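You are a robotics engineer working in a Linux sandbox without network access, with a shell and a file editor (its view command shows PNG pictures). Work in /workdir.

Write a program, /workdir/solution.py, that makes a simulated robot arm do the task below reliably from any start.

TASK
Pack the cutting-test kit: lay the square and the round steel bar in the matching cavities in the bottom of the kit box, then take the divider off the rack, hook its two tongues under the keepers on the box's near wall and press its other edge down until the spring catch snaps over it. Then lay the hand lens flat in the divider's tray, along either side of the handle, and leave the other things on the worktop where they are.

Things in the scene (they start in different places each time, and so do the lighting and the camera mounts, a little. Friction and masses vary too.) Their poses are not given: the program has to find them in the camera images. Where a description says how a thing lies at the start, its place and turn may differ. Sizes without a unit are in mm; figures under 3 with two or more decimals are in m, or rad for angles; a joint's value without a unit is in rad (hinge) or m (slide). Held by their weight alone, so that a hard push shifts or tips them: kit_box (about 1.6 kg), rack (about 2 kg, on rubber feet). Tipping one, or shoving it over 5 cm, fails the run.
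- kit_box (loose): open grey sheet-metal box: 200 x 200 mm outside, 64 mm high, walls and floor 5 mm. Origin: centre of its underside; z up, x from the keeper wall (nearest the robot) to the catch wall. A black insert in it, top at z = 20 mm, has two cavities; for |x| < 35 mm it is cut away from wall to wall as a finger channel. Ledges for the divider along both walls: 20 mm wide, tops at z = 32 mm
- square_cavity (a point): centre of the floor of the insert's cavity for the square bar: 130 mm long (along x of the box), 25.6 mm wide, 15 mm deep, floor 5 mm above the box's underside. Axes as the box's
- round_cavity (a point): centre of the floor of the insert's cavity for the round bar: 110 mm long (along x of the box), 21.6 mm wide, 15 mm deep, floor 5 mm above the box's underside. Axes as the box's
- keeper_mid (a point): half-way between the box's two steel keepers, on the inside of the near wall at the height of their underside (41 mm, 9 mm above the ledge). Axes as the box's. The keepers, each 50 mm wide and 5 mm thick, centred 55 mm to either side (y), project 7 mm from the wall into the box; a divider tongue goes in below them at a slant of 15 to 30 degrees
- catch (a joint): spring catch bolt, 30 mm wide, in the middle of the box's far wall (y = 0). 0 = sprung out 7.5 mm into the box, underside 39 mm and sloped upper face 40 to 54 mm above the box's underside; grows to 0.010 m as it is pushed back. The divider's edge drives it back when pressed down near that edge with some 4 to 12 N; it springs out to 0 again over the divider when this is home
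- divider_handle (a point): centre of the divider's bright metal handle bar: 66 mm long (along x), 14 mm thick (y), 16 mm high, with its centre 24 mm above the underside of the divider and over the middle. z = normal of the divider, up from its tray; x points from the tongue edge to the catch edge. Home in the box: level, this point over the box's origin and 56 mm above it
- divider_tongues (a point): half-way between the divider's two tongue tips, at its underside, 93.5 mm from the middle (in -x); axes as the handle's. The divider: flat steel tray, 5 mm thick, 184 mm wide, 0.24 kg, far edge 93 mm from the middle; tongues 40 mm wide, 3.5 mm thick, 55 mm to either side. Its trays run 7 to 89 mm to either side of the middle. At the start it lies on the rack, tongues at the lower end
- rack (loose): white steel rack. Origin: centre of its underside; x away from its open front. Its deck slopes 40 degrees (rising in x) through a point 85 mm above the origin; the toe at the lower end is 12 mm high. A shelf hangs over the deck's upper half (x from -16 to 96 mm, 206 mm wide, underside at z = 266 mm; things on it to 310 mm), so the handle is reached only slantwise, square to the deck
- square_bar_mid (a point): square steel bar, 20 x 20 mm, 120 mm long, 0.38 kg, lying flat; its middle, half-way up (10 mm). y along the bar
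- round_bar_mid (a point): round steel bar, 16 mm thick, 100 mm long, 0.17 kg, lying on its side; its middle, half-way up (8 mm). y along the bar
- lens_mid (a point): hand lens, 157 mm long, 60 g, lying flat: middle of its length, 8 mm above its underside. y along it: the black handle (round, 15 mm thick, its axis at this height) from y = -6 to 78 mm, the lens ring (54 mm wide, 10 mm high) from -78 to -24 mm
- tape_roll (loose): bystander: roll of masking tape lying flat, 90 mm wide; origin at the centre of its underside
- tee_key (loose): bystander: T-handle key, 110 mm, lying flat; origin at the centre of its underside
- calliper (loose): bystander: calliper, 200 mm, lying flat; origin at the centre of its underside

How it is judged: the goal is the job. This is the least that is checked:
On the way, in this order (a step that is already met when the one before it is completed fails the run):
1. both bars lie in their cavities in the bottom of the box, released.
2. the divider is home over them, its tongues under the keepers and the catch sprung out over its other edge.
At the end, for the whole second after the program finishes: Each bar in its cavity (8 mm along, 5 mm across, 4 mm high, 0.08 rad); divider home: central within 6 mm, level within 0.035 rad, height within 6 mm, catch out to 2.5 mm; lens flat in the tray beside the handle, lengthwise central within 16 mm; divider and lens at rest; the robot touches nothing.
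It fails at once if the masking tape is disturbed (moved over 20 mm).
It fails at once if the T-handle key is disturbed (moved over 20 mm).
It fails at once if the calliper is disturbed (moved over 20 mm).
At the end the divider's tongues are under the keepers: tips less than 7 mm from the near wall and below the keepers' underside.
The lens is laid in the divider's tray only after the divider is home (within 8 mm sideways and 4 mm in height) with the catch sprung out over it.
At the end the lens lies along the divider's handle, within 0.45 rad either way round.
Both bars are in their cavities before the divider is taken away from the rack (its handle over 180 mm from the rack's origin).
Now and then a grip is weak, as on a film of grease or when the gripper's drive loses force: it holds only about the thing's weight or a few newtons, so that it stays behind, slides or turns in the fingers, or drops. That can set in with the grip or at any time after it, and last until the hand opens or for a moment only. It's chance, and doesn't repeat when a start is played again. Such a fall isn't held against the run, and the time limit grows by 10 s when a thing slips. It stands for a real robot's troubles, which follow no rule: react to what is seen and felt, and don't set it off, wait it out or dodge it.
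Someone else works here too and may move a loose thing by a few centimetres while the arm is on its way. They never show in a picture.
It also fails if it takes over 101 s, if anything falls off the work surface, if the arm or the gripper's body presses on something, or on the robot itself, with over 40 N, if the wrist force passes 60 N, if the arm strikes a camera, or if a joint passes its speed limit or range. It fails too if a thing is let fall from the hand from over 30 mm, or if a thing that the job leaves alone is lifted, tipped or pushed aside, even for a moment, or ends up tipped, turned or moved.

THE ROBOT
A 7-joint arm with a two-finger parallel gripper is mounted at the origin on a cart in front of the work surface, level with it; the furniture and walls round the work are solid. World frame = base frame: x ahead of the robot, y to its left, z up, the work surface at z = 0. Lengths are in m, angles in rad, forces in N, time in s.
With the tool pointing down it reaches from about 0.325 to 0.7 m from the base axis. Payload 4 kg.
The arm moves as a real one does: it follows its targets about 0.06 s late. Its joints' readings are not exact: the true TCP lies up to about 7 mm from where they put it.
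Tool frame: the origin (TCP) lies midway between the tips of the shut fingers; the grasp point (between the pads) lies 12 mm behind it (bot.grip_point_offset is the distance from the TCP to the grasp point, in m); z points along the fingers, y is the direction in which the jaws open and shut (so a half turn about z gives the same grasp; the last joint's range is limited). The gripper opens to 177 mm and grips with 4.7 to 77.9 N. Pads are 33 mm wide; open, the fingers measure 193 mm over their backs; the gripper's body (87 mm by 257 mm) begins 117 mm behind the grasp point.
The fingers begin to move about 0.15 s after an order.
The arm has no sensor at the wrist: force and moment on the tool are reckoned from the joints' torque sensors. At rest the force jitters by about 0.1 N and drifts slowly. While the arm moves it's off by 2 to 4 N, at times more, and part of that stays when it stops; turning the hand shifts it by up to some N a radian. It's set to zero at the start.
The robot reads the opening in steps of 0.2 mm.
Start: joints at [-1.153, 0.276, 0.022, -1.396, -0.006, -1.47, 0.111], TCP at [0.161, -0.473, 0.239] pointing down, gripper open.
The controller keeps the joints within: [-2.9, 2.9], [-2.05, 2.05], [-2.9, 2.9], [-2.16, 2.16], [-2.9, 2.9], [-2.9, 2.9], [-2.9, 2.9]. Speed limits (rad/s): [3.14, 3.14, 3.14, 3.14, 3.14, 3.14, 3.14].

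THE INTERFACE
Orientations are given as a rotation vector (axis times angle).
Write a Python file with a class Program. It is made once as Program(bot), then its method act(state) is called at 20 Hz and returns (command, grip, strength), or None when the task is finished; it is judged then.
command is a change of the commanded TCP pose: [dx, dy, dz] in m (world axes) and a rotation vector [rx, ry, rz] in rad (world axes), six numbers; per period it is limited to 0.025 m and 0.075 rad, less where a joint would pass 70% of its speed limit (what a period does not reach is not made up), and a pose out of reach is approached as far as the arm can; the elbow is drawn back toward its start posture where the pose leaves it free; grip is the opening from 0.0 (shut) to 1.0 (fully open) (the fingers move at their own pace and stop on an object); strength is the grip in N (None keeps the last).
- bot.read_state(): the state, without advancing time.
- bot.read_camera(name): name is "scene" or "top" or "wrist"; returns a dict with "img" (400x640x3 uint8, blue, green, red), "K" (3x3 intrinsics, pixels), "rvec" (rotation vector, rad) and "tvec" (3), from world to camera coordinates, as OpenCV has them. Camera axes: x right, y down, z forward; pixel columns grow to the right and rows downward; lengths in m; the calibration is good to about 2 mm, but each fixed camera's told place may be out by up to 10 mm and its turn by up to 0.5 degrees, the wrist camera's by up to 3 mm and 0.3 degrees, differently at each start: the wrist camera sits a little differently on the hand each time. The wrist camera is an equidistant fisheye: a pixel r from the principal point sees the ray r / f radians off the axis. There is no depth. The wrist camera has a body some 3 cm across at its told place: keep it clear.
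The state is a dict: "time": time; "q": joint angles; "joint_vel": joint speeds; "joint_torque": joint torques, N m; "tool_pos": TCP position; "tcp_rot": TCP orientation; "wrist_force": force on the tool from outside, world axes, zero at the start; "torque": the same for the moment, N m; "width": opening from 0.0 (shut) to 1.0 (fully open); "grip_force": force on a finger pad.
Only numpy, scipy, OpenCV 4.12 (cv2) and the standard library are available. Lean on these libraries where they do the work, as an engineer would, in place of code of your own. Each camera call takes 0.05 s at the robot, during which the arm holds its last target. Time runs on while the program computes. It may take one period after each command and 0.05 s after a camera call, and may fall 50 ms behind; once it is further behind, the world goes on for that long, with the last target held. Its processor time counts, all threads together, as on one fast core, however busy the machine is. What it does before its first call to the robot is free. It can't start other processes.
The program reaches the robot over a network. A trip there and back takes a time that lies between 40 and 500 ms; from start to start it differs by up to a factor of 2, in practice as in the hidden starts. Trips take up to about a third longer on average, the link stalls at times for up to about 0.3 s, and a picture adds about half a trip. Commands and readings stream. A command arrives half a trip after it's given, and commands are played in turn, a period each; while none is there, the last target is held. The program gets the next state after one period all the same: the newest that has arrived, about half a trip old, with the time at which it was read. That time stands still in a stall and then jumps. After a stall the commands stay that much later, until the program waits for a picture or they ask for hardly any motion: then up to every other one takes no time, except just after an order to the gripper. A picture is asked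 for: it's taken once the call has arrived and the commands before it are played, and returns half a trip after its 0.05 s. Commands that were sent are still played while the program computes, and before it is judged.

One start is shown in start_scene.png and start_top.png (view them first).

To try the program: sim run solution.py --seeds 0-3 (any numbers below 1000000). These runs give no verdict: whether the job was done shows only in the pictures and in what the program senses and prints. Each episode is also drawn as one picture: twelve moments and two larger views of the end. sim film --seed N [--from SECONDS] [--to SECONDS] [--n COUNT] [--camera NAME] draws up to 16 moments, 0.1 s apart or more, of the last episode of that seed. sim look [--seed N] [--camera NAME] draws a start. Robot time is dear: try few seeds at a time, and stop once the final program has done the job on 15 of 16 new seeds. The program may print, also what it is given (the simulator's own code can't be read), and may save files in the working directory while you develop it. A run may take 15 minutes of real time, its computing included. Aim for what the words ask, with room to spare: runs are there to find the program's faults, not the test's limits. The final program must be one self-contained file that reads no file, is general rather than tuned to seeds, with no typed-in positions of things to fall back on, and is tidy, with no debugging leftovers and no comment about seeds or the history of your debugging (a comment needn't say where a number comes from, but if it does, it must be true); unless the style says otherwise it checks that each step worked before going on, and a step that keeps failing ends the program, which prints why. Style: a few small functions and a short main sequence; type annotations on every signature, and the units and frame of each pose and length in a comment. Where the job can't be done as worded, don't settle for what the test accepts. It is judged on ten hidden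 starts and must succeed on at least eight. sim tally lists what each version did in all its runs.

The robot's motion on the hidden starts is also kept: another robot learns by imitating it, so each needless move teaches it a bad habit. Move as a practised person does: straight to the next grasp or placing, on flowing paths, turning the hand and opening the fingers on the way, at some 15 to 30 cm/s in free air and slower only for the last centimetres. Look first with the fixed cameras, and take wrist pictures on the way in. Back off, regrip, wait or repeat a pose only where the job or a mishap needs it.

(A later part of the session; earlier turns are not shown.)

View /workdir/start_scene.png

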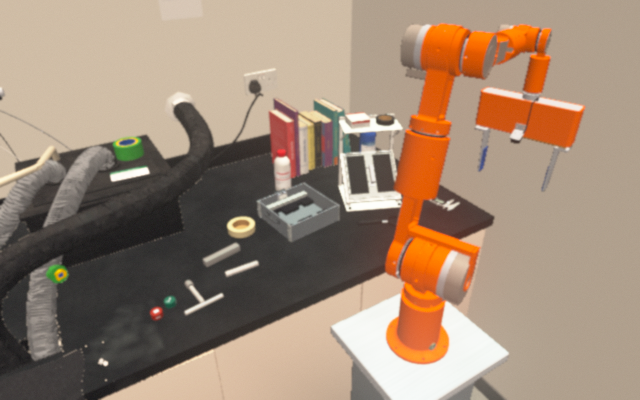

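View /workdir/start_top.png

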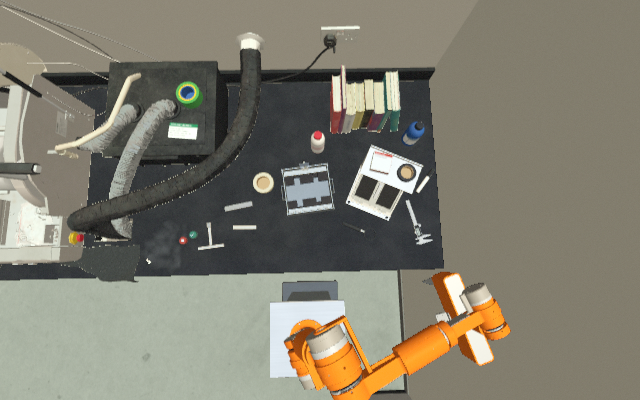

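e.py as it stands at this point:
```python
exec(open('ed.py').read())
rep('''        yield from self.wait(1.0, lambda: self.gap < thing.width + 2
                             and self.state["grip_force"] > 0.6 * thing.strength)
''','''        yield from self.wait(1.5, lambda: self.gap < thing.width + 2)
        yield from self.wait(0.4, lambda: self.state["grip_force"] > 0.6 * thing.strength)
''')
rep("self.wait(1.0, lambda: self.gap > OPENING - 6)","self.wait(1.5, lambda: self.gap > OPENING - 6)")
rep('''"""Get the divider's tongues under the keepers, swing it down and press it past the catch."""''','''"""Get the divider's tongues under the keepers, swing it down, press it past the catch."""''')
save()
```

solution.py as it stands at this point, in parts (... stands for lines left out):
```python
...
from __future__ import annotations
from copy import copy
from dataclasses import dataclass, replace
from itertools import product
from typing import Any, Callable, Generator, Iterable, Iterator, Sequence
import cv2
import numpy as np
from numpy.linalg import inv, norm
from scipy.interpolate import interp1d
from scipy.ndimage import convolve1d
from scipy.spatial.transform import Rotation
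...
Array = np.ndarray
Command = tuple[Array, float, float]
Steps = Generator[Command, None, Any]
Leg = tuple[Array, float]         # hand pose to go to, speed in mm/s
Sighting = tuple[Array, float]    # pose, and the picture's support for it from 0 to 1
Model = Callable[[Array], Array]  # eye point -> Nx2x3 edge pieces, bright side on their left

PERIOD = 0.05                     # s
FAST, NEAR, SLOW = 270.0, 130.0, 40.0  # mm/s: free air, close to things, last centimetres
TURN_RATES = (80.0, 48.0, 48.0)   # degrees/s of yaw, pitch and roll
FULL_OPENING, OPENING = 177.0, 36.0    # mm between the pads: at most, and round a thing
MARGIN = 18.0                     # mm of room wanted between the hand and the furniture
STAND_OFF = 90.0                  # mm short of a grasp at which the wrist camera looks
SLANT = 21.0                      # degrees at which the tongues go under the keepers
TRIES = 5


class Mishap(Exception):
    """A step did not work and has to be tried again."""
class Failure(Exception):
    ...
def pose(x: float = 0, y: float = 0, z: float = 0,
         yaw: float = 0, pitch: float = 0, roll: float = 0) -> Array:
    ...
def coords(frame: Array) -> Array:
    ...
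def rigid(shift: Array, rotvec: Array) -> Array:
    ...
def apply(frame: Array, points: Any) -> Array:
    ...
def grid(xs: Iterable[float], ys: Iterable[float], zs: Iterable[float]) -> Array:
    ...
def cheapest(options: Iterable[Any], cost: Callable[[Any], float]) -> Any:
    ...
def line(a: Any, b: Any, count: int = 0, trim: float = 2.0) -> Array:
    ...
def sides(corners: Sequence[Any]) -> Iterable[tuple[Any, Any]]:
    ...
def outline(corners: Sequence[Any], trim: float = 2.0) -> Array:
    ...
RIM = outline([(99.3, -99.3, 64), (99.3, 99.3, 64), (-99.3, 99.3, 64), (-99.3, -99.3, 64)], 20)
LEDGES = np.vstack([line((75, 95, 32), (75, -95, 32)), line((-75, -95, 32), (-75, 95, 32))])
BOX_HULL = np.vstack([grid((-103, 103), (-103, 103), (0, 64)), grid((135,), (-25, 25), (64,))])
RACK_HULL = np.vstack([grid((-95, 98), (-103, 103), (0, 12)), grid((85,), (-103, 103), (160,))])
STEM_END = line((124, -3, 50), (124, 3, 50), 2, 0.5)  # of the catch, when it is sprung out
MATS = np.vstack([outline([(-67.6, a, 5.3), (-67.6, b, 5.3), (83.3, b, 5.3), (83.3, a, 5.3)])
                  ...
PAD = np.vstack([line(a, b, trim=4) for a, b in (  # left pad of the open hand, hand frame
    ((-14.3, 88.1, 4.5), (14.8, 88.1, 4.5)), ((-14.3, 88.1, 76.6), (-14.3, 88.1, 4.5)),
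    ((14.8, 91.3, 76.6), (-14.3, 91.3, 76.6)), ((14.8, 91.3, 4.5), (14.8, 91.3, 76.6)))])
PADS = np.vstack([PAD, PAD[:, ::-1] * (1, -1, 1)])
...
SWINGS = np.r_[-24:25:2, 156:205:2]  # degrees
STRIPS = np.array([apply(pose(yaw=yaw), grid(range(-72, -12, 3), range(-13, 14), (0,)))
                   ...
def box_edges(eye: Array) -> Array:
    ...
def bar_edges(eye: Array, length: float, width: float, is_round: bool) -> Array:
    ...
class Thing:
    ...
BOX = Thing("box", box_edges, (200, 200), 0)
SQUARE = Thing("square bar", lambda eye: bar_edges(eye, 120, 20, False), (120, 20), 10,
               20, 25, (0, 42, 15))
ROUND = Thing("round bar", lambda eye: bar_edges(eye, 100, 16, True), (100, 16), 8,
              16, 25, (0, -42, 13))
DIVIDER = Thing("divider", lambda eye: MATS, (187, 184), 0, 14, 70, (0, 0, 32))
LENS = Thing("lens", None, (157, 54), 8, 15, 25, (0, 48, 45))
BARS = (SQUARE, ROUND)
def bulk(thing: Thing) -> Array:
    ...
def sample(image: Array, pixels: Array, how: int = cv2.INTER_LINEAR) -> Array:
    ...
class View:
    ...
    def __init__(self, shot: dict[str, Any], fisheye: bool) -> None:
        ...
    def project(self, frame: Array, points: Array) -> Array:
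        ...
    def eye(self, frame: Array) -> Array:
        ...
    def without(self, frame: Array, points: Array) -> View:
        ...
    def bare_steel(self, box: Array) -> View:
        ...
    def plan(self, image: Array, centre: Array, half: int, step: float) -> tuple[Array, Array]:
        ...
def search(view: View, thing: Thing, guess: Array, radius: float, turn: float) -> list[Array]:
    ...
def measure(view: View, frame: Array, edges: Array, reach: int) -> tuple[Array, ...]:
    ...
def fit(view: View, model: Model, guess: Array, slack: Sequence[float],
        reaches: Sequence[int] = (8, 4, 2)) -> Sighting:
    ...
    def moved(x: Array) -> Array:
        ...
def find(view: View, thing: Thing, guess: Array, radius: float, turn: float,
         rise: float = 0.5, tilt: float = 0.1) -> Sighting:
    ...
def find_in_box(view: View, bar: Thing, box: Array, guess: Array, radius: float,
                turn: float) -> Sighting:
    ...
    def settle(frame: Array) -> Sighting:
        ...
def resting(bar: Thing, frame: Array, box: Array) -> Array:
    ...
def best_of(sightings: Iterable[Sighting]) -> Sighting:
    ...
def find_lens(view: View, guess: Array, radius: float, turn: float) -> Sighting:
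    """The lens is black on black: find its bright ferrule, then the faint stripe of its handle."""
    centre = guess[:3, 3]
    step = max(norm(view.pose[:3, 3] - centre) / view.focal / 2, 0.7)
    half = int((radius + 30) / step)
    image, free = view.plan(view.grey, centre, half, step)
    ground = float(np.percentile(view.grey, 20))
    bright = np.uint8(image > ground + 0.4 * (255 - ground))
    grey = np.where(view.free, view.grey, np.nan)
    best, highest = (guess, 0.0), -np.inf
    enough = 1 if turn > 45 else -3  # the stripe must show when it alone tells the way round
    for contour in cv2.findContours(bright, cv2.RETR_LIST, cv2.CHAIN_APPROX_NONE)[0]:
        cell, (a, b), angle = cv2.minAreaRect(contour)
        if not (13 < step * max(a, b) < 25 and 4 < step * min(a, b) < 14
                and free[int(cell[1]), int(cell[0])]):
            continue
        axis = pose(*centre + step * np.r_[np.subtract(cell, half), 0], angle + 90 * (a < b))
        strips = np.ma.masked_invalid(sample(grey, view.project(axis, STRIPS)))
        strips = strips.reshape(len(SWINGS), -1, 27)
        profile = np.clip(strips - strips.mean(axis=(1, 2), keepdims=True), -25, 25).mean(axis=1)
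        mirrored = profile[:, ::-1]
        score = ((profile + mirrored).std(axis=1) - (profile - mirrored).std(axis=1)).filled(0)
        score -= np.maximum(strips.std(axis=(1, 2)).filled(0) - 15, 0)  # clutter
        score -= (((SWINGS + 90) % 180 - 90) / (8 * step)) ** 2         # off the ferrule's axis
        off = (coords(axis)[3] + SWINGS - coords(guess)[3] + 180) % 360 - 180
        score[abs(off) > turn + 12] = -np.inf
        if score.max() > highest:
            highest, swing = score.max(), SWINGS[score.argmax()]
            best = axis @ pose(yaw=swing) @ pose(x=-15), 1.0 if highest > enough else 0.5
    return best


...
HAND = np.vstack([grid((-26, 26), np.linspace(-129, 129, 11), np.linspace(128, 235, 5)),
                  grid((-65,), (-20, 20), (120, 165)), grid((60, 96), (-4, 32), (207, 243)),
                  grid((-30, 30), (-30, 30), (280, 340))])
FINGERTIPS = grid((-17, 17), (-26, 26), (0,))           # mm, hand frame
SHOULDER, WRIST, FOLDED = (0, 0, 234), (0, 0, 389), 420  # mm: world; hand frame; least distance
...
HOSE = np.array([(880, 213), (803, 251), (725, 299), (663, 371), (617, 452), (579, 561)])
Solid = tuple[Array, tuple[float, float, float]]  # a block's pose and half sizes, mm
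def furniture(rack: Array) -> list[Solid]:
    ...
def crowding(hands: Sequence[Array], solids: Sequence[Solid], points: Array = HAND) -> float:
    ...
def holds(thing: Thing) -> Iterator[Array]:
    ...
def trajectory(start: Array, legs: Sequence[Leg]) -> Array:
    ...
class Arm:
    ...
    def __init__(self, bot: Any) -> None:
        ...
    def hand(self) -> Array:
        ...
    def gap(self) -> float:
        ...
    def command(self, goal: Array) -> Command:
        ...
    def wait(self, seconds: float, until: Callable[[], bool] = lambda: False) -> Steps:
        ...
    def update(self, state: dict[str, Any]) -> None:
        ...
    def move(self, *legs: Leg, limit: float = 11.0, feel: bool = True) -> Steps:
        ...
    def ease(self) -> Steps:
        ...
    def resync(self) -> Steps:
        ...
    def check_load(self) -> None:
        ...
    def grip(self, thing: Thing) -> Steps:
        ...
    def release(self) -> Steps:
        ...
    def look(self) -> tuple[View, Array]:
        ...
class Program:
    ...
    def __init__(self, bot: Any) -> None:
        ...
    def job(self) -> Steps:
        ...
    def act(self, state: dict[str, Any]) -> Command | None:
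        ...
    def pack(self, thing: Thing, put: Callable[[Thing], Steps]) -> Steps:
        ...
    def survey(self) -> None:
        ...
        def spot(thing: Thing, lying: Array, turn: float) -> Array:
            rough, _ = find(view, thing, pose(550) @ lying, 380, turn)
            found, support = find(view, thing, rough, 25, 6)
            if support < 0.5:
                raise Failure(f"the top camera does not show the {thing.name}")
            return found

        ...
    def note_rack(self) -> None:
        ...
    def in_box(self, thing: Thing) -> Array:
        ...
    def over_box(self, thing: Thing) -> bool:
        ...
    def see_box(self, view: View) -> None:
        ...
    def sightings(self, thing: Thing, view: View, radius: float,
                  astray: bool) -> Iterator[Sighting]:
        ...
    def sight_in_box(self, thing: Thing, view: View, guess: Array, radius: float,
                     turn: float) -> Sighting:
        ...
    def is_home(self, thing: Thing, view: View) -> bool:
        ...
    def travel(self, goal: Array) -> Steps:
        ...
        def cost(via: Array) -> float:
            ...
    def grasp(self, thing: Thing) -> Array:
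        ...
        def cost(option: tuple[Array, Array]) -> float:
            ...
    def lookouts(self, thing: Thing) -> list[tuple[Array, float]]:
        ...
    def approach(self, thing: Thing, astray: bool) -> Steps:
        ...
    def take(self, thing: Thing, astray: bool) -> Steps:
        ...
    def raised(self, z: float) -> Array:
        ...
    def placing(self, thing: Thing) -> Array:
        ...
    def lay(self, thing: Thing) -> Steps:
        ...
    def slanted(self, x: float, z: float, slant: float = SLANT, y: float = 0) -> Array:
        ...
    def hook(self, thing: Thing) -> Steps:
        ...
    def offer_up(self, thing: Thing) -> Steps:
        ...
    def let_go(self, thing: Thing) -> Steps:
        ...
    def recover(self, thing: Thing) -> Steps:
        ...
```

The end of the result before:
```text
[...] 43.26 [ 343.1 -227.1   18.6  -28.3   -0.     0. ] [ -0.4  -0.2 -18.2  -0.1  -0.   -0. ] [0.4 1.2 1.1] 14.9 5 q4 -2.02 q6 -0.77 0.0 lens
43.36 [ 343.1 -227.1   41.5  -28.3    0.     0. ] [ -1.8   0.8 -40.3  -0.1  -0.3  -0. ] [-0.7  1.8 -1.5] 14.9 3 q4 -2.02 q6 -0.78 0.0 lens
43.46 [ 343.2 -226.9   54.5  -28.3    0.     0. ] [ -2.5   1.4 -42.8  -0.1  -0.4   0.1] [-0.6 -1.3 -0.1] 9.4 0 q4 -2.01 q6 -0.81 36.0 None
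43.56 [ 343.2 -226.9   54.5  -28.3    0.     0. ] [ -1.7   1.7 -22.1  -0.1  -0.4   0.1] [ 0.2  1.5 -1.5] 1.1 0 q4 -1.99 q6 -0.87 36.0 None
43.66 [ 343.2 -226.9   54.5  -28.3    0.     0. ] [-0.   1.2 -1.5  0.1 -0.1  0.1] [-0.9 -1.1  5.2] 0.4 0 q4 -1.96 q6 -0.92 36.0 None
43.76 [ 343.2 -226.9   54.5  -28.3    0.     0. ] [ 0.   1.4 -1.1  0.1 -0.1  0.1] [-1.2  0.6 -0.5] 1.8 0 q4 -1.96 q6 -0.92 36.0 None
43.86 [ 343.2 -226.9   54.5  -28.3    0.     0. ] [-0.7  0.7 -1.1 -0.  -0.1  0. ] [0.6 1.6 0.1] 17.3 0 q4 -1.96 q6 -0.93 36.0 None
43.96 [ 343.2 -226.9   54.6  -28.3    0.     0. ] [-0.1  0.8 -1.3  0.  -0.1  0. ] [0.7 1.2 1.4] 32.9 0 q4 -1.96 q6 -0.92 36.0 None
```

```bash
cd /workdir && sim run solution.py --seeds 100-103 2>&1 | tail -50
```

```text
seed 100: ran (38.69 s, 0.08 s of it while the program computed)
  peaks (forces smoothed over 0.04 s; joint_speed as a share of its limit): {'wrist_N': 23.36, 'joint_speed': 0.57}
  printed:
    The kit is packed.
seed 101: ran (1.85 s, 0.11 s of it while the program computed)
  peaks (forces smoothed over 0.04 s; joint_speed as a share of its limit): {'wrist_N': 0.03, 'joint_speed': 0.0}
  printed:
    Stopped: the top camera does not show the lens.
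seed 102: ran (39.69 s, 0.15 s of it while the program computed)
  peaks (forces smoothed over 0.04 s; joint_speed as a share of its limit): {'wrist_N': 20.02, 'joint_speed': 0.48}; upsets: ['square_bar was moved 26 mm at 2.8 s']
  printed:
    The kit is packed.
seed 103: ran (38.93 s, 0.17 s of it while the program computed)
  peaks (forces smoothed over 0.04 s; joint_speed as a share of its limit): {'wrist_N': 19.0, 'joint_speed': 0.35}; upsets: ['square_bar was moved 18 mm at 2.7 s']
  printed:
    The kit is packed.
seed 100 drawn, picture: /workdir/pics/film_43_100.png
seed 102 drawn, picture: /workdir/pics/film_43_102.png
seed 103 drawn, picture: /workdir/pics/film_43_103.png
4 run
```

```bash
cd /workdir && sim look --seed 101 --camera top; cat dump.py; cat pk.py; cat t2.py
```

View /workdir/pics/film_43_100.png

```text
picture: /workdir/pics/look_6.png
import numpy as np, pickle, time, os
class Program:
    def __init__(s,bot):
        s.bot=bot
        st=bot.read_state()
        d={'st':st}
        for n in ('top','scene','wrist'): d[n]=bot.read_camera(n)
        k=len([f for f in os.listdir('/workdir/d') if f.startswith('s')])
        pickle.dump(d,open(f'/workdir/d/s{int(time.time()*1000)%100000000}.pk','wb'))
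    def act(s,st): return None
from solution import *
import pickle
np.set_printoptions(precision=1,suppress=True,linewidth=170)
TH={t.name:t for t in (BOX,SQUARE,ROUND,DIVIDER,LENS)}
def load(f,t):
    d=pickle.load(open(f,'rb')); n,c,st,w=min(d['pics'][2:],key=lambda p:abs(p[2]['time']-t))
    class B:
        def read_state(s): return st
        def read_camera(s,n): return c
    a=Arm.__new__(Arm); a.bot=B(); a.mount=d['mount']; a.told_mount=d['told']; a.target=np.eye(4); a.state=st
    v,h=a.look(); return v,h,{TH[k]:x for k,x in w.items()}
def sheet(I,n=3):
    I=list(I); I+=[0*I[0]]*(-len(I)%n); cv2.imwrite('v.png',np.vstack([np.hstack(I[i:i+n]) for i in range(0,len(I),n)]))
def g3(x): return cv2.cvtColor(np.clip(x,0,255).astype(np.uint8),cv2.COLOR_GRAY2BGR)
# offline: survey + dry-run of the planned paths with an ideal arm; reports true clearances
from solution import *
import solution as S,pickle,glob,time
np.set_printoptions(precision=1,suppress=True,linewidth=170)
class Bot:
    def __init__(s,d): s.d=d
    def read_state(s): return s.d['st']
    def read_camera(s,n): return s.d[n]
for fn in sorted(glob.glob('d/s*.pk')):
    p=Program(Bot(pickle.load(open(fn,'rb')))); t=time.process_time(); p.survey(); print(fn,round(time.process_time()-t,2),'box',coords(p.where[BOX])[[0,1,3]])
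    for th in (SQUARE,ROUND,DIVIDER,LENS):
        t=time.process_time(); g=p.grasp(th); t=time.process_time()-t; p.held=inv(g)@p.where[th]
        h=p.placing(th)
        print('   ',th.name,coords(p.where[th])[[0,1,3]],'hold',coords(inv(p.held))[[2,4,5]],'cost',round(crowding([g@pose(z=z) for z in(0,45,90)],p.solids)),'place roll',coords(h)[5].round(),round(crowding([pose(z=z)@h for z in(0,45,90)],p.solids)),round(t,3))
```

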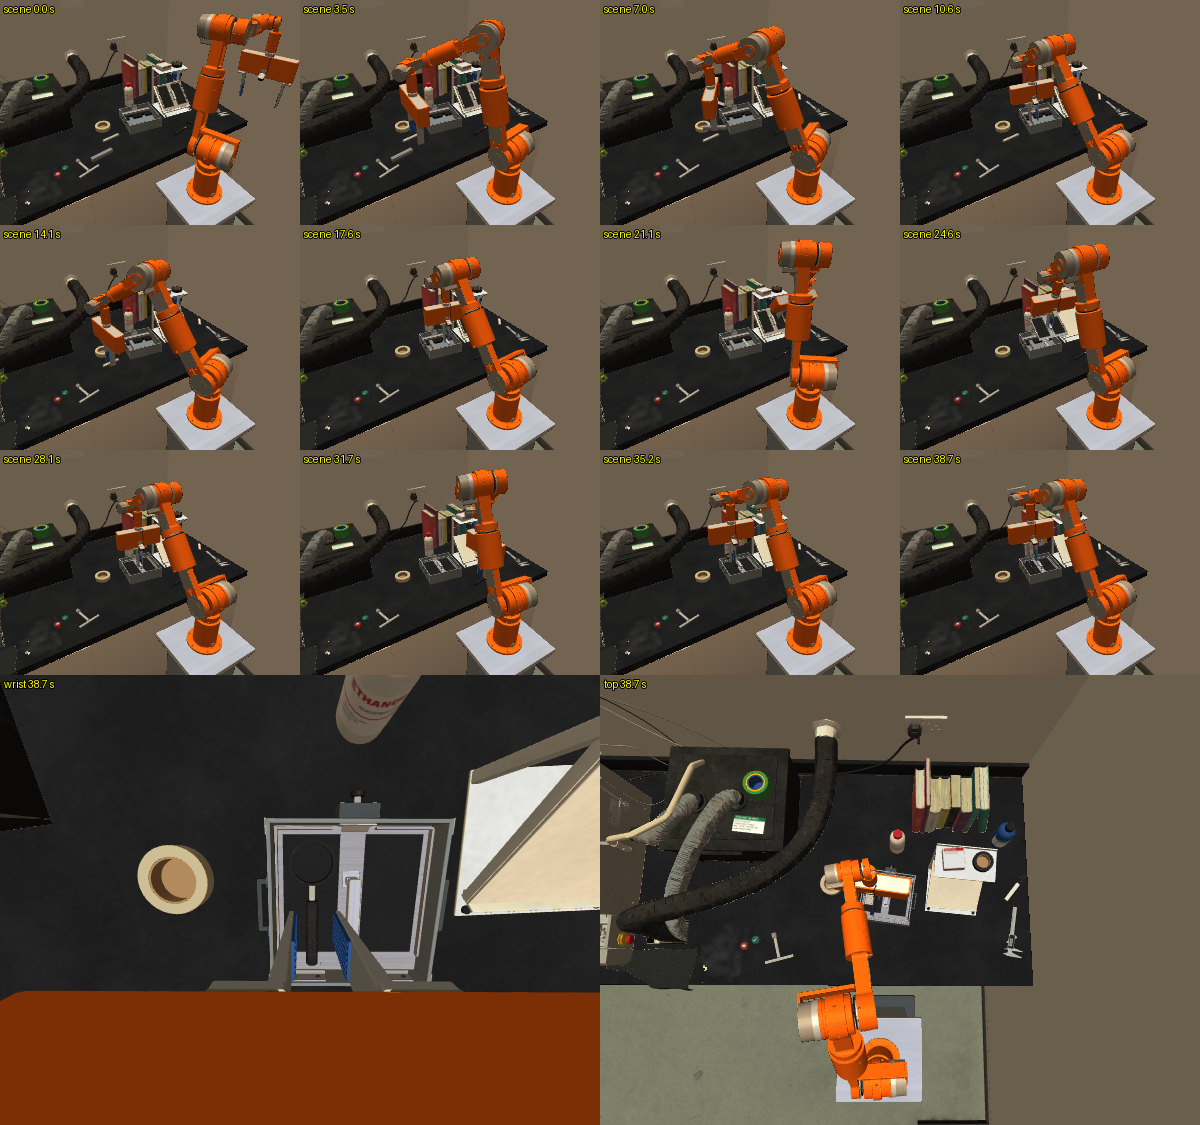

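View /workdir/pics/look_6.png

```bash
cd /workdir && sim run dump.py --seeds 101 | tail -3; ls -t d/s*.pk | head -1
```

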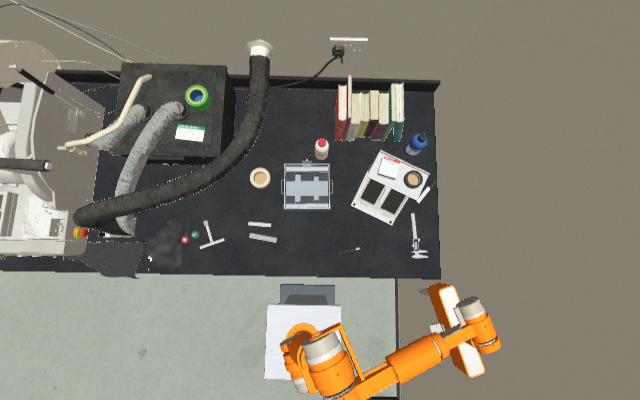

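```text
seed 101: ran (1.97 s)
  peaks (forces smoothed over 0.04 s; joint_speed as a share of its limit): {'wrist_N': 0.03, 'joint_speed': 0.0}
1 run
d/s20906897.pk
```

```bash
cd /workdir && cat > t4.py <<'EOF'
from solution import *
import solution as S,pickle,glob
np.set_printoptions(precision=1,suppress=True,linewidth=170)
class Bot:
    def __init__(s,d): s.d=d
    def read_state(s): return s.d['st']
    def read_camera(s,n): return s.d[n]
fl=S.find_lens; T=[]
def f(view,guess,radius,turn):
    r=fl(view,guess,radius,turn); print('   ',radius,coords(r[0])[[0,1,3]],r[1])
    if radius>100: f.v=view
    f.r=r
    return r
S.find_lens=f
for fn in sorted(glob.glob('d/s*.pk')):
    print(fn); p=Program(Bot(pickle.load(open(fn,'rb'))))
    try: p.survey()
    except Failure as e: print(e)
    v=f.v; c=f.r[0][:3,3]
    if '20906897' in fn:
        from scipy.optimize import least_squares
        c=np.r_[least_squares(lambda x:v.project(np.eye(4),np.r_[x,8][None])[0]-(355,249),[400,-200]).x,8]
    step=max(norm(v.pose[:3,3]-c)/v.focal/2,.7)
    im,_=v.plan(v.grey,c,40,step); g=np.percentile(v.grey,20)
    cen=im[25:56,25:56]; print('    step',round(step,2),'ground',g,'thr',g+.4*(255-g),'max',cen.max())
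    for k in cv2.findContours(np.uint8(cen>g+.4*(255-g)),cv2.RETR_LIST,cv2.CHAIN_APPROX_NONE)[0]: print('    blob',step*np.array(cv2.minAreaRect(k)[1]))
    T.append(cv2.resize(np.clip(im*1.6,0,255).astype(np.uint8),None,fx=3.5,fy=3.5,interpolation=0))
T+=[0*T[0]]*(-len(T)%5); cv2.imwrite('v.png',np.vstack([np.hstack(T[i:i+5]) for i in range(0,len(T),5)]))
EOF
python3 t4.py
```

View /workdir/v.png

```text
d/s17208340.pk
    380 [ 422.6 -189.5  -66.2] 1.0
    25 [ 423.4 -189.8  -67.4] 1.0
    step 2.19 ground 71.0 thr 144.6 max 210.69824
    blob [ 8.5 17.6]
d/s17209002.pk
    380 [ 463.4 -227.5  -96. ] 1.0
    25 [ 462.8 -226.9  -96. ] 1.0
    step 2.21 ground 73.0 thr 145.8 max 204.20703
    blob [ 8.8 17.7]
d/s17510524.pk
    380 [ 422.9 -214.4  -78. ] 1.0
    25 [ 422.5 -214.1  -78.5] 1.0
    step 2.23 ground 74.0 thr 146.4 max 211.59277
    blob [15.6  6.7]
d/s17510765.pk
    380 [ 468.2 -186.1  -82. ] 1.0
    25 [ 467.7 -186.9  -84. ] 1.0
    step 2.24 ground 71.0 thr 144.6 max 204.26562
    blob [15.7  6.7]
d/s17512519.pk
    380 [ 416.  -133.3  -74. ] 1.0
    25 [ 414.9 -133.1  -74.2] 1.0
    step 2.23 ground 69.0 thr 143.4 max 205.17969
    blob [ 8.4 16.2]
d/s17512908.pk
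    380 [ 407.1 -132.2  -72.3] 1.0
    25 [ 408.1 -132.6  -73.4] 1.0
    step 2.17 ground 69.0 thr 143.4 max 209.08398
    blob [ 7.8 14.6]
d/s17524543.pk
    380 [ 430.7 -197.3  -94. ] 1.0
    25 [ 430.7 -196.5  -94. ] 1.0
    step 2.19 ground 68.0 thr 142.8 max 203.14453
    blob [17.5  6.6]
d/s17524980.pk
    380 [ 427.2 -176.3  -71.4] 1.0
    25 [ 427.3 -176.6  -70.3] 1.0
    step 2.23 ground 78.0 thr 148.8 max 198.12988
    blob [13.4  8.9]
d/s17530403.pk
    380 [ 464.5 -165.6  -80. ] 1.0
    25 [ 464.7 -165.2  -82. ] 1.0
    step 2.23 ground 70.0 thr 144.0 max 213.65234
    blob [13.4  8.9]
d/s17531015.pk
    380 [ 394.5 -270.8 -112.6] 1.0
    25 [ 394.6 -270.4 -112.6] 1.0
    step 2.24 ground 70.0 thr 144.0 max 203.69629
    blob [17.  8.]
d/s17538247.pk
    380 [ 397.6 -239.5  -86. ] 1.0
    25 [ 397.7 -239.1  -86. ] 1.0
    step 2.24 ground 80.0 thr 150.0 max 207.29688
    blob [15.7  6.7]
d/s17538285.pk
    380 [ 377.4 -255.4  -98. ] 1.0
    25 [ 378.4 -254.8  -98. ] 1.0
    step 2.2 ground 69.0 thr 143.4 max 203.08203
    blob [13.2  8.8]
d/s17543773.pk
    380 [ 486.2 -169.2  -69.6] 1.0
    25 [ 485.6 -168.9  -69.4] 1.0
    step 2.2 ground 76.0 thr 147.6 max 200.05664
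    blob [13.2  8.8]
d/s17544572.pk
    380 [ 455.7 -126.3  -98. ] 1.0
    25 [ 455.6 -126.   -98. ] 1.0
    step 2.23 ground 70.0 thr 144.0 max 207.65625
    blob [15.6  8.9]
d/s20906897.pk
    380 [ 393.1 -216.9  -74. ] 1.0
    25 [ 393.1 -216.9  -74. ] 0.0
the top camera does not show the lens
    step 2.25 ground 71.0 thr 144.6 max 214.3086
    blob [13.5  9. ]
```

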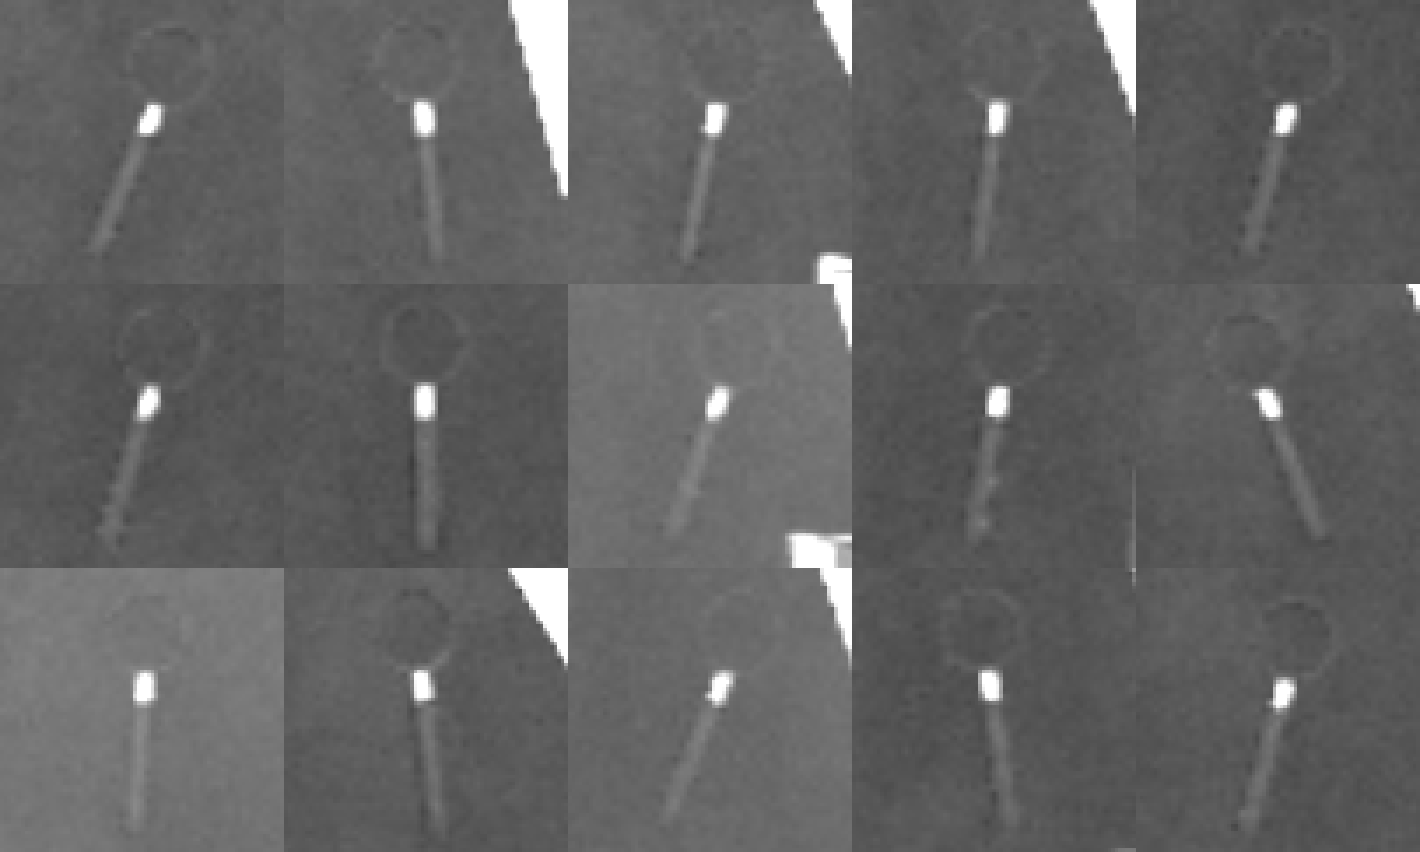

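```bash
cd /workdir && cat > e.py <<'EOF'
exec(open('ed.py').read())
rep('''    step = max(norm(view.pose[:3, 3] - centre) / view.focal / 2, 0.7)
''','''    step = max(norm(view.pose[:3, 3] - centre) / view.focal / 3, 0.7)  # mm, a third of a pixel
''')
rep('''        if not (13 < step * max(a, b) < 25 and 4 < step * min(a, b) < 14
                and free[int(cell[1]), int(cell[0])]):
            continue
''','''        misfit = abs(step * np.sort((a, b)) - (9, 18)).max()  # mm, from the ferrule's size
        if misfit > 3.5 + 3 * step or not free[int(cell[1]), int(cell[0])]:
            continue
''')
rep('''        axis = pose(*centre + step * np.r_[np.subtract(cell, half), 0], angle + 90 * (a < b))
''','''        dx, dy = cv2.fitLine(contour, cv2.DIST_L2, 0, 0.01, 0.01)[:2, 0]
        axis = pose(*centre + step * np.r_[np.subtract(cell, half), 0], np.degrees(np.arctan2(dy, dx)))
''') if 0 else None
rep("/ (8 * step)) ** 2         # off","/ (10 * step)) ** 2        # off")
rep('''            rough, _ = find(view, thing, pose(550) @ lying, 380, turn)
            found, support = find(view, thing, rough, 25, 6)
''','''            rough = find(view, thing, pose(550) @ lying, 380, turn)
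            found, support = best_of([find(view, thing, rough[0], 25, 6), rough])
''')
save()
EOF
python3 e.py; cat > t5.py <<'EOF'
from solution import *
import solution as S,pickle,glob,time,sys
np.set_printoptions(precision=2,suppress=True,linewidth=170)
rng=np.random.default_rng(0)
class Bot:
    def __init__(s,d,k): s.d=d; s.k=k
    def read_state(s): return s.d['st']
    def read_camera(s,n):
        c=dict(s.d[n if n=='wrist' else sys.argv[1]] if s.k else s.d[n])
        if n!='wrist' and s.k>1:
            sh=rng.uniform(-.5,.5,2); im=cv2.warpAffine(c['img'],np.float32([[1,0,sh[0]],[0,1,sh[1]]]),(640,400),flags=cv2.INTER_CUBIC)
            c['img']=np.clip(im*rng.uniform(.7,1.2)+rng.normal(0,1.5,im.shape),0,255).astype(np.uint8)
            c['tvec']=np.ravel(c['tvec'])+rng.normal(0,.002,3)
        return c
f0=S.find; sup={}
def f(v,t,g,r,*a):
    o=f0(v,t,g,r,*a); sup[t.name]=max(sup.get(t.name,0),o[1]); return o
S.find=f
for fn in sorted(glob.glob('d/s*.pk')):
    d=pickle.load(open(fn,'rb')); ref=None; E=[]; U=[]
    for k in range(int(sys.argv[2])):
        p=Program(Bot(d,k)); sup.clear(); t=time.process_time()
        try: p.survey()
        except Failure as e: print('  ',e); continue
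        t=time.process_time()-t
        w=np.array([coords(p.where[x]) for x in (DIVIDER,BOX,SQUARE,ROUND,LENS)])
        if ref is None: ref=w; continue
        dy=w[:,3]-ref[:,3]; dy[2:4]=(dy[2:4]+90)%180-90
        E.append(np.r_[norm((w-ref)[:,:2],axis=1),abs((dy+180)%360-180)]); U.append(list(sup.values()))
    if E: print(fn,round(t,2),np.max(E,0).round(),np.min(U,0))
EOF
python3 t5.py top 8; python3 t5.py scene 2
```

```text
d/s17208340.pk 0.29 [  5.   5.   6.   5. 292.   0.   0.   0.   0. 155.] [1.   0.92 1.   1.   1.  ]
d/s17209002.pk 0.55 [6. 7. 7. 7. 7. 0. 0. 0. 0. 1.] [0.96 0.95 1.   1.   1.  ]
d/s17510524.pk 0.31 [7. 7. 7. 7. 6. 0. 0. 0. 0. 2.] [1.   0.91 1.   1.   1.  ]
d/s17510765.pk 0.31 [  5.   5.   5.   5. 475.   0.   0.   0.   0. 122.] [0.99 0.98 1.   1.   1.  ]
d/s17512519.pk 0.33 [5. 6. 6. 6. 5. 0. 0. 0. 0. 3.] [0.88 0.99 1.   1.   1.  ]
d/s17512908.pk 0.38 [  3.   3.   3.   3. 193.   0.   0.   0.   0. 163.] [1. 1. 1. 1. 1.]
d/s17524543.pk 0.3 [5. 5. 5. 5. 6. 0. 0. 0. 0. 0.] [0.99 0.98 1.   1.   1.  ]
d/s17524980.pk 0.28 [5. 4. 4. 4. 5. 0. 0. 0. 0. 2.] [1.   0.98 1.   1.   1.  ]
   the top camera does not show the lens
d/s17530403.pk 0.28 [6. 6. 6. 6. 6. 0. 0. 0. 0. 2.] [1.   0.93 1.   1.   1.  ]
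d/s17531015.pk 0.31 [6. 7. 7. 7. 7. 0. 0. 0. 0. 2.] [0.99 0.97 1.   1.   1.  ]
   the top camera does not show the lens
d/s17538247.pk 30.0 [3. 3. 3. 3. 3. 0. 0. 0. 0. 2.] [0.9  0.99 1.   1.   1.  ]
d/s17538285.pk 0.3 [  6.   6.   5.   5. 219.   0.   0.   0.   0. 112.] [1.   0.98 1.   1.   1.  ]
d/s17543773.pk 0.3 [  5.   6.   6.   5. 693.   0.   0.   0.   0. 172.] [0.99 0.98 1.   1.   1.  ]
d/s17544572.pk 0.39 [4. 3. 4. 3. 4. 0. 0. 0. 0. 2.] [0.96 0.98 1.   1.   1.  ]
d/s20906897.pk 0.27 [  6.   6.   6.   6. 217.   0.   0.   0.   0.  80.] [1.   0.91 1.   1.   1.  ]
d/s17208340.pk 0.36 [  7.   7.  12.  13. 219.   0.   1.   0.   0. 168.] [1.   0.7  0.97 1.   1.  ]
d/s17209002.pk 0.43 [ 22.  24.  19.  16. 274.   0.   0.   0.   0. 136.] [0.96 0.71 1.   1.   1.  ]
d/s17510524.pk 0.35 [ 13.  14.  12.  13. 220.   0.   0.   0.   1. 155.] [0.91 0.75 1.   1.   1.  ]
d/s17510765.pk 0.35 [ 31.  29.  23.  20. 750.   0.   1.   1.   0.  27.] [1.   0.69 1.   1.   1.  ]
d/s17512519.pk 0.36 [ 11.   6.   4.   2. 188.   1.   0.   1.   1. 158.] [0.99 0.73 1.   1.   1.  ]
d/s17512908.pk 0.36 [  9.   1.   4.   4. 198.   1.   0.   1.   1. 160.] [0.97 0.73 1.   1.   1.  ]
d/s17524543.pk 0.58 [ 20.  18.  10.   9. 229.   1.   1.   1.   1. 139.] [1.   0.75 1.   1.   1.  ]
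d/s17524980.pk 0.67 [ 21.  22.  24.  23. 209.   0.   0.   0.   1. 164.] [1.   0.7  0.97 1.   1.  ]
d/s17530403.pk 0.46 [ 16.  17.  15.  11. 208.   1.   0.   0.   1. 145.] [1.   0.64 1.   1.   1.  ]
d/s17531015.pk 0.41 [ 21.  15.  17.  19. 209.   1.   1.   0.   0. 118.] [0.84 0.72 0.98 1.   1.  ]
d/s17538247.pk 0.41 [ 6.  5.  7. 10.  6.  0.  0.  0.  0.  6.] [1.   0.72 1.   1.   1.  ]
d/s17538285.pk 0.41 [  6.   5.   2.   3. 210.   0.   0.   0.   0. 135.] [0.87 0.71 1.   1.   1.  ]
d/s17543773.pk 0.37 [ 18.  17.  18.  18. 722.   0.   1.   0.   0. 128.] [1.   0.67 0.94 1.   1.  ]
d/s17544572.pk 0.34 [ 17.  11.  12.  14. 243.   1.   1.   1.   1. 133.] [0.99 0.77 0.97 1.   1.  ]
d/s20906897.pk 0.32 [ 18.  17.  14.  14. 206.   1.   0.   1.   0. 157.] [0.96 0.72 1.   1.   1.  ]
```

```bash
cd /workdir && sed 's/        if score.max() > highest:/        if radius>100: CAND.append((coords(axis)[:2],score.max(),step*np.sort((a,b)),strips.std(axis=(1,2)).filled(0)[score.argmax()],strips.mean(axis=(1,2)).filled(0)[score.argmax()]-ground,strips.mask.mean(axis=(1,2))[score.argmax()]))\n&/' solution.py > sd.py; echo "CAND=[]" >> sd.py
sed -e 's/from solution/from sd/; s/import solution as S/import sd as S/' -e 's/        if ref is None: ref=w; continue/        if ref is None: ref=w\n        L=apply(pose(*ref[4]),(15,0,0))[:2]\n        for c in CAND: (TR if norm(c[0]-L)<20 else FA).append(np.hstack(c))\n        CAND.clear()/' -e 's/^rng=/TR=[];FA=[];rng=/' -e 's/    if E: print.*//' t5.py > t6.py; cat >> t6.py <<'EOF'
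TR=np.array(TR);FA=np.array(FA); print(len(TR),len(FA)); print(np.percentile(TR,[0,5,50,95,100],axis=0)); print(FA[np.argsort(-FA[:,2])[:30]])
EOF
python3 t6.py top 8
```

```text
   the top camera does not show the lens
   the top camera does not show the lens
113 423
[[ 372.56 -335.84   -1.59    1.47   10.3     2.11  -15.53    0.  ]
 [ 377.93 -291.06    4.78    2.99   11.28    4.43  -12.75    0.  ]
 [ 428.01 -225.06    9.64    7.93   15.72    6.67   -9.42    0.  ]
 [ 917.   -141.26   14.8     9.75   18.99   19.     -0.21    0.  ]
 [ 922.11 -138.14   18.18   10.47   22.1    22.76   14.88    0.06]]
[[ 250.65  -91.77   25.18    7.28   20.39   22.14   63.22    0.  ]
 [ 522.7   301.74   23.48    1.48   10.33   23.27   58.81    0.  ]
 [ 252.99  -24.08   22.35   10.22   21.89   22.77   64.25    0.  ]
 [ 260.09  -18.94   21.3     5.83   17.48   21.31   63.07    0.  ]
 [ 259.36  -59.     20.33    4.37   18.94   17.64   68.22    0.  ]
 [ 262.28  113.63   19.12    1.46   17.48   23.03   63.63    0.  ]
 [ 254.91  106.17   19.06    4.39   13.18   19.07   66.45    0.  ]
 [ 530.08  211.     18.04    1.48   14.76   23.66   58.83    0.  ]
 [ 251.38   43.7    17.44    8.74   23.31   15.16   71.35    0.  ]
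 [ 260.77 -131.07   16.77    1.46   10.25   18.66   68.42    0.  ]
 [ 247.74   18.21   16.03    4.37   10.2    23.02   64.34    0.  ]
 [ 277.07  -61.22   14.74    2.95   13.28   19.89   63.17    0.  ]
 [ 263.01    8.01   13.74    2.91   13.11   23.     63.1     0.  ]
 [ 526.39  256.     12.99    2.95   16.23   28.91   50.47    0.  ]
 [ 276.34  -33.19   12.22    4.43   22.13   15.09   68.22    0.  ]
 [ 217.3  -392.05   10.77    1.47   23.45   22.09   47.05    0.  ]
 [ 255.18   89.03   10.76    2.92   11.68   21.53   68.67    0.  ]
 [ 468.44 -199.03   10.65    7.48   17.96    7.67  -13.62    0.  ]
 [ 263.74   34.24   10.41    1.46   13.11   26.56   61.37    0.  ]
 [ 471.36 -202.96   10.33    7.49   16.48    7.39  -12.4     0.  ]
 [ 468.45 -204.24   10.21    7.48   16.46    7.57  -12.51    0.  ]
 [ 465.7  -202.93   10.03    7.46   17.91    7.59  -12.92    0.  ]
 [ 150.86 -408.09    9.96    1.49   19.4    33.11   64.79    0.  ]
 [ 246.43   -1.46    9.82    2.92   20.43   24.4    63.74    0.  ]
 [ 469.9  -201.37    9.61    7.49   16.47    6.89  -11.07    0.  ]
 [ 469.9  -201.37    9.61    7.49   16.47    6.89  -11.07    0.  ]
 [ 904.85 -329.91    8.95    8.49   24.54   18.02    0.13    0.  ]
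 [ 261.55   89.59    8.93    2.91   21.85   22.93   65.93    0.  ]
 [ 904.23 -214.4     8.92    7.07   15.39    8.85   60.98    0.  ]
 [ 899.25 -328.4     8.87    1.49   16.38   16.63    0.42    0.  ]]
```

```bash
cd /workdir && cat > e.py <<'EOF'
exec(open('ed.py').read())
between("        misfit = abs(","        strips = np.ma","""        axis = pose(*centre + step * np.r_[np.subtract(cell, half), 0], angle + 90 * (a < b))
        if not (11 < step * max(a, b) < 25 and 4 < step * min(a, b) < 14
                and free[int(cell[1]), int(cell[0])] and norm(axis[:2, 3]) < REACH):
            continue
""")
rep("""        score -= np.maximum(strips.std(axis=(1, 2)).filled(0) - 15, 0)  # clutter
        score -= (((SWINGS + 90) % 180 - 90) / (10 * step)) ** 2        # off the ferrule's axis
""","""        score -= np.maximum(strips.std(axis=(1, 2)).filled(0) - 15, 0)            # clutter
        score -= np.maximum(strips.mean(axis=(1, 2)).filled(0) - ground - 25, 0)  # too bright
        score -= (((SWINGS + 90) % 180 - 90) / (10 * step)) ** 2          # off the ferrule's axis
""")
rep("STAND_OFF = 90.0 ","REACH = 780.0                     # mm from the base axis beyond which nothing can be taken\nSTAND_OFF = 90.0 ")
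save()
EOF
python3 e.py; sed 's/        if score.max() > highest:/        if radius>100: CAND.append((coords(axis)[:2],score.max(),step*np.sort((a,b)),strips.std(axis=(1,2)).filled(0)[score.argmax()],strips.mean(axis=(1,2)).filled(0)[score.argmax()]-ground,strips.mask.mean(axis=(1,2))[score.argmax()]))\n&/' solution.py > sd.py; echo "CAND=[]" >> sd.py; python3 t6.py top 12 | head -22; python3 t5.py top 8; python3 t5.py scene 2
```

```text
   the top camera does not show the lens
   the top camera does not show the lens
   the top camera does not show the lens
   the top camera does not show the lens
   the top camera does not show the lens
   the top camera does not show the lens
   the top camera does not show the lens
   the top camera does not show the lens
   the top camera does not show the lens
   the top camera does not show the lens
   the top camera does not show the lens
   the top camera does not show the lens
162 341
[[ 370.82 -288.18    4.74    4.32   11.63    3.66  -14.52    0.  ]
 [ 376.69 -284.75    6.76    4.7    12.71    4.76  -13.22    0.  ]
 [ 427.6  -207.34    9.3     8.39   15.62    6.48  -10.1     0.  ]
 [ 471.45 -141.7    13.26   10.25   18.28    8.24   -4.78    0.  ]
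 [ 493.52 -138.95   15.72   11.67   19.09    8.74   -3.82    0.  ]]
[[ 576.16 -179.38    2.75   11.63   11.63    8.81  -10.62    0.51]
 [ 482.81 -351.65    1.11   11.61   11.61    9.22   -8.37    0.  ]
 [ 502.13 -373.23    0.99   11.64   11.64    9.69   -7.64    0.  ]
 [ 564.22 -199.49    0.95   12.38   13.41    8.17   -7.37    0.  ]
d/s17208340.pk 0.32 [5. 5. 6. 5. 5. 0. 0. 0. 0. 1.] [1.   0.92 1.   1.   1.  ]
d/s17209002.pk 0.39 [6. 7. 7. 7. 7. 0. 0. 0. 0. 1.] [0.96 0.95 1.   1.   1.  ]
d/s17510524.pk 0.43 [7. 7. 7. 7. 6. 0. 0. 0. 0. 2.] [1.   0.91 1.   1.   1.  ]
d/s17510765.pk 0.52 [5. 5. 5. 5. 4. 0. 0. 0. 0. 2.] [0.99 0.98 1.   1.   1.  ]
d/s17512519.pk 0.29 [5. 6. 6. 6. 5. 0. 0. 0. 0. 3.] [0.88 0.99 1.   1.   1.  ]
d/s17512908.pk 0.29 [  3.   3.   3.   3. 238.   0.   0.   0.   0. 148.] [1.  1.  1.  1.  0.5]
d/s17524543.pk 0.27 [5. 5. 5. 5. 6. 0. 0. 0. 0. 0.] [0.99 0.98 1.   1.   1.  ]
d/s17524980.pk 0.28 [5. 4. 4. 4. 5. 0. 0. 0. 0. 2.] [1.   0.98 1.   1.   1.  ]
   the top camera does not show the lens
d/s17530403.pk 0.28 [6. 6. 6. 6. 6. 0. 0. 0. 0. 2.] [1.   0.93 1.   1.   1.  ]
d/s17531015.pk 0.29 [6. 7. 7. 7. 7. 0. 0. 0. 0. 2.] [0.99 0.97 1.   1.   1.  ]
   the top camera does not show the lens
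   the top camera does not show the lens
   the top camera does not show the lens
d/s17538247.pk 30.8 [2. 2. 3. 3. 3. 0. 0. 0. 0. 2.] [0.9  0.99 1.   1.   1.  ]
d/s17538285.pk 0.28 [6. 6. 5. 5. 6. 0. 0. 0. 0. 2.] [1.   0.98 1.   1.   1.  ]
   the top camera does not show the lens
d/s17543773.pk 0.29 [4. 4. 4. 4. 3. 0. 0. 0. 0. 1.] [0.99 0.98 1.   1.   1.  ]
d/s17544572.pk 0.28 [4. 3. 4. 3. 4. 0. 0. 0. 0. 2.] [0.96 0.98 1.   1.   1.  ]
d/s20906897.pk 0.3 [  6.   6.   6.   6. 217.   0.   0.   0.   0.  80.] [1.   0.91 1.   1.   1.  ]
d/s17208340.pk 0.36 [ 7.  7. 12. 13. 10.  0.  1.  0.  0. 12.] [1.   0.7  0.97 1.   1.  ]
d/s17209002.pk 0.4 [22. 24. 19. 16. 25.  0.  0.  0.  0.  9.] [0.96 0.71 1.   1.   1.  ]
d/s17510524.pk 0.34 [13. 14. 12. 13.  3.  0.  0.  0.  1. 43.] [0.91 0.75 1.   1.   1.  ]
d/s17510765.pk 0.33 [31. 29. 23. 20. 32.  0.  1.  1.  0. 11.] [1.   0.69 1.   1.   1.  ]
d/s17512519.pk 0.35 [11.  6.  4.  2.  6.  1.  0.  1.  1. 28.] [0.99 0.73 1.   1.   1.  ]
d/s17512908.pk 0.36 [ 9.  1.  4.  4.  9.  1.  0.  1.  1. 12.] [0.97 0.73 1.   1.   1.  ]
d/s17524543.pk 0.37 [20. 18. 10.  9. 17.  1.  1.  1.  1. 12.] [1.   0.75 1.   1.   1.  ]
d/s17524980.pk 0.33 [21. 22. 24. 23. 12.  0.  0.  0.  1. 30.] [1.   0.7  0.97 1.   1.  ]
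d/s17530403.pk 0.34 [16. 17. 15. 11. 20.  1.  0.  0.  1. 11.] [1.   0.64 1.   1.   1.  ]
d/s17531015.pk 0.41 [ 21.  15.  17.  19. 209.   1.   1.   0.   0. 118.] [0.84 0.72 0.98 1.   0.5 ]
   the top camera does not show the lens
d/s17538285.pk 0.35 [  6.   5.   2.   3. 210.   0.   0.   0.   0. 135.] [0.87 0.71 1.   1.   0.5 ]
d/s17543773.pk 0.37 [ 18.  17.  18.  18.  42.   0.   1.   0.   0. 164.] [1.   0.67 0.94 1.   1.  ]
d/s17544572.pk 0.36 [17. 11. 12. 14. 14.  1.  1.  1.  1. 12.] [0.99 0.77 0.97 1.   1.  ]
d/s20906897.pk 0.33 [18. 17. 14. 14. 15.  1.  0.  1.  0.  7.] [0.96 0.72 1.   1.   1.  ]
```

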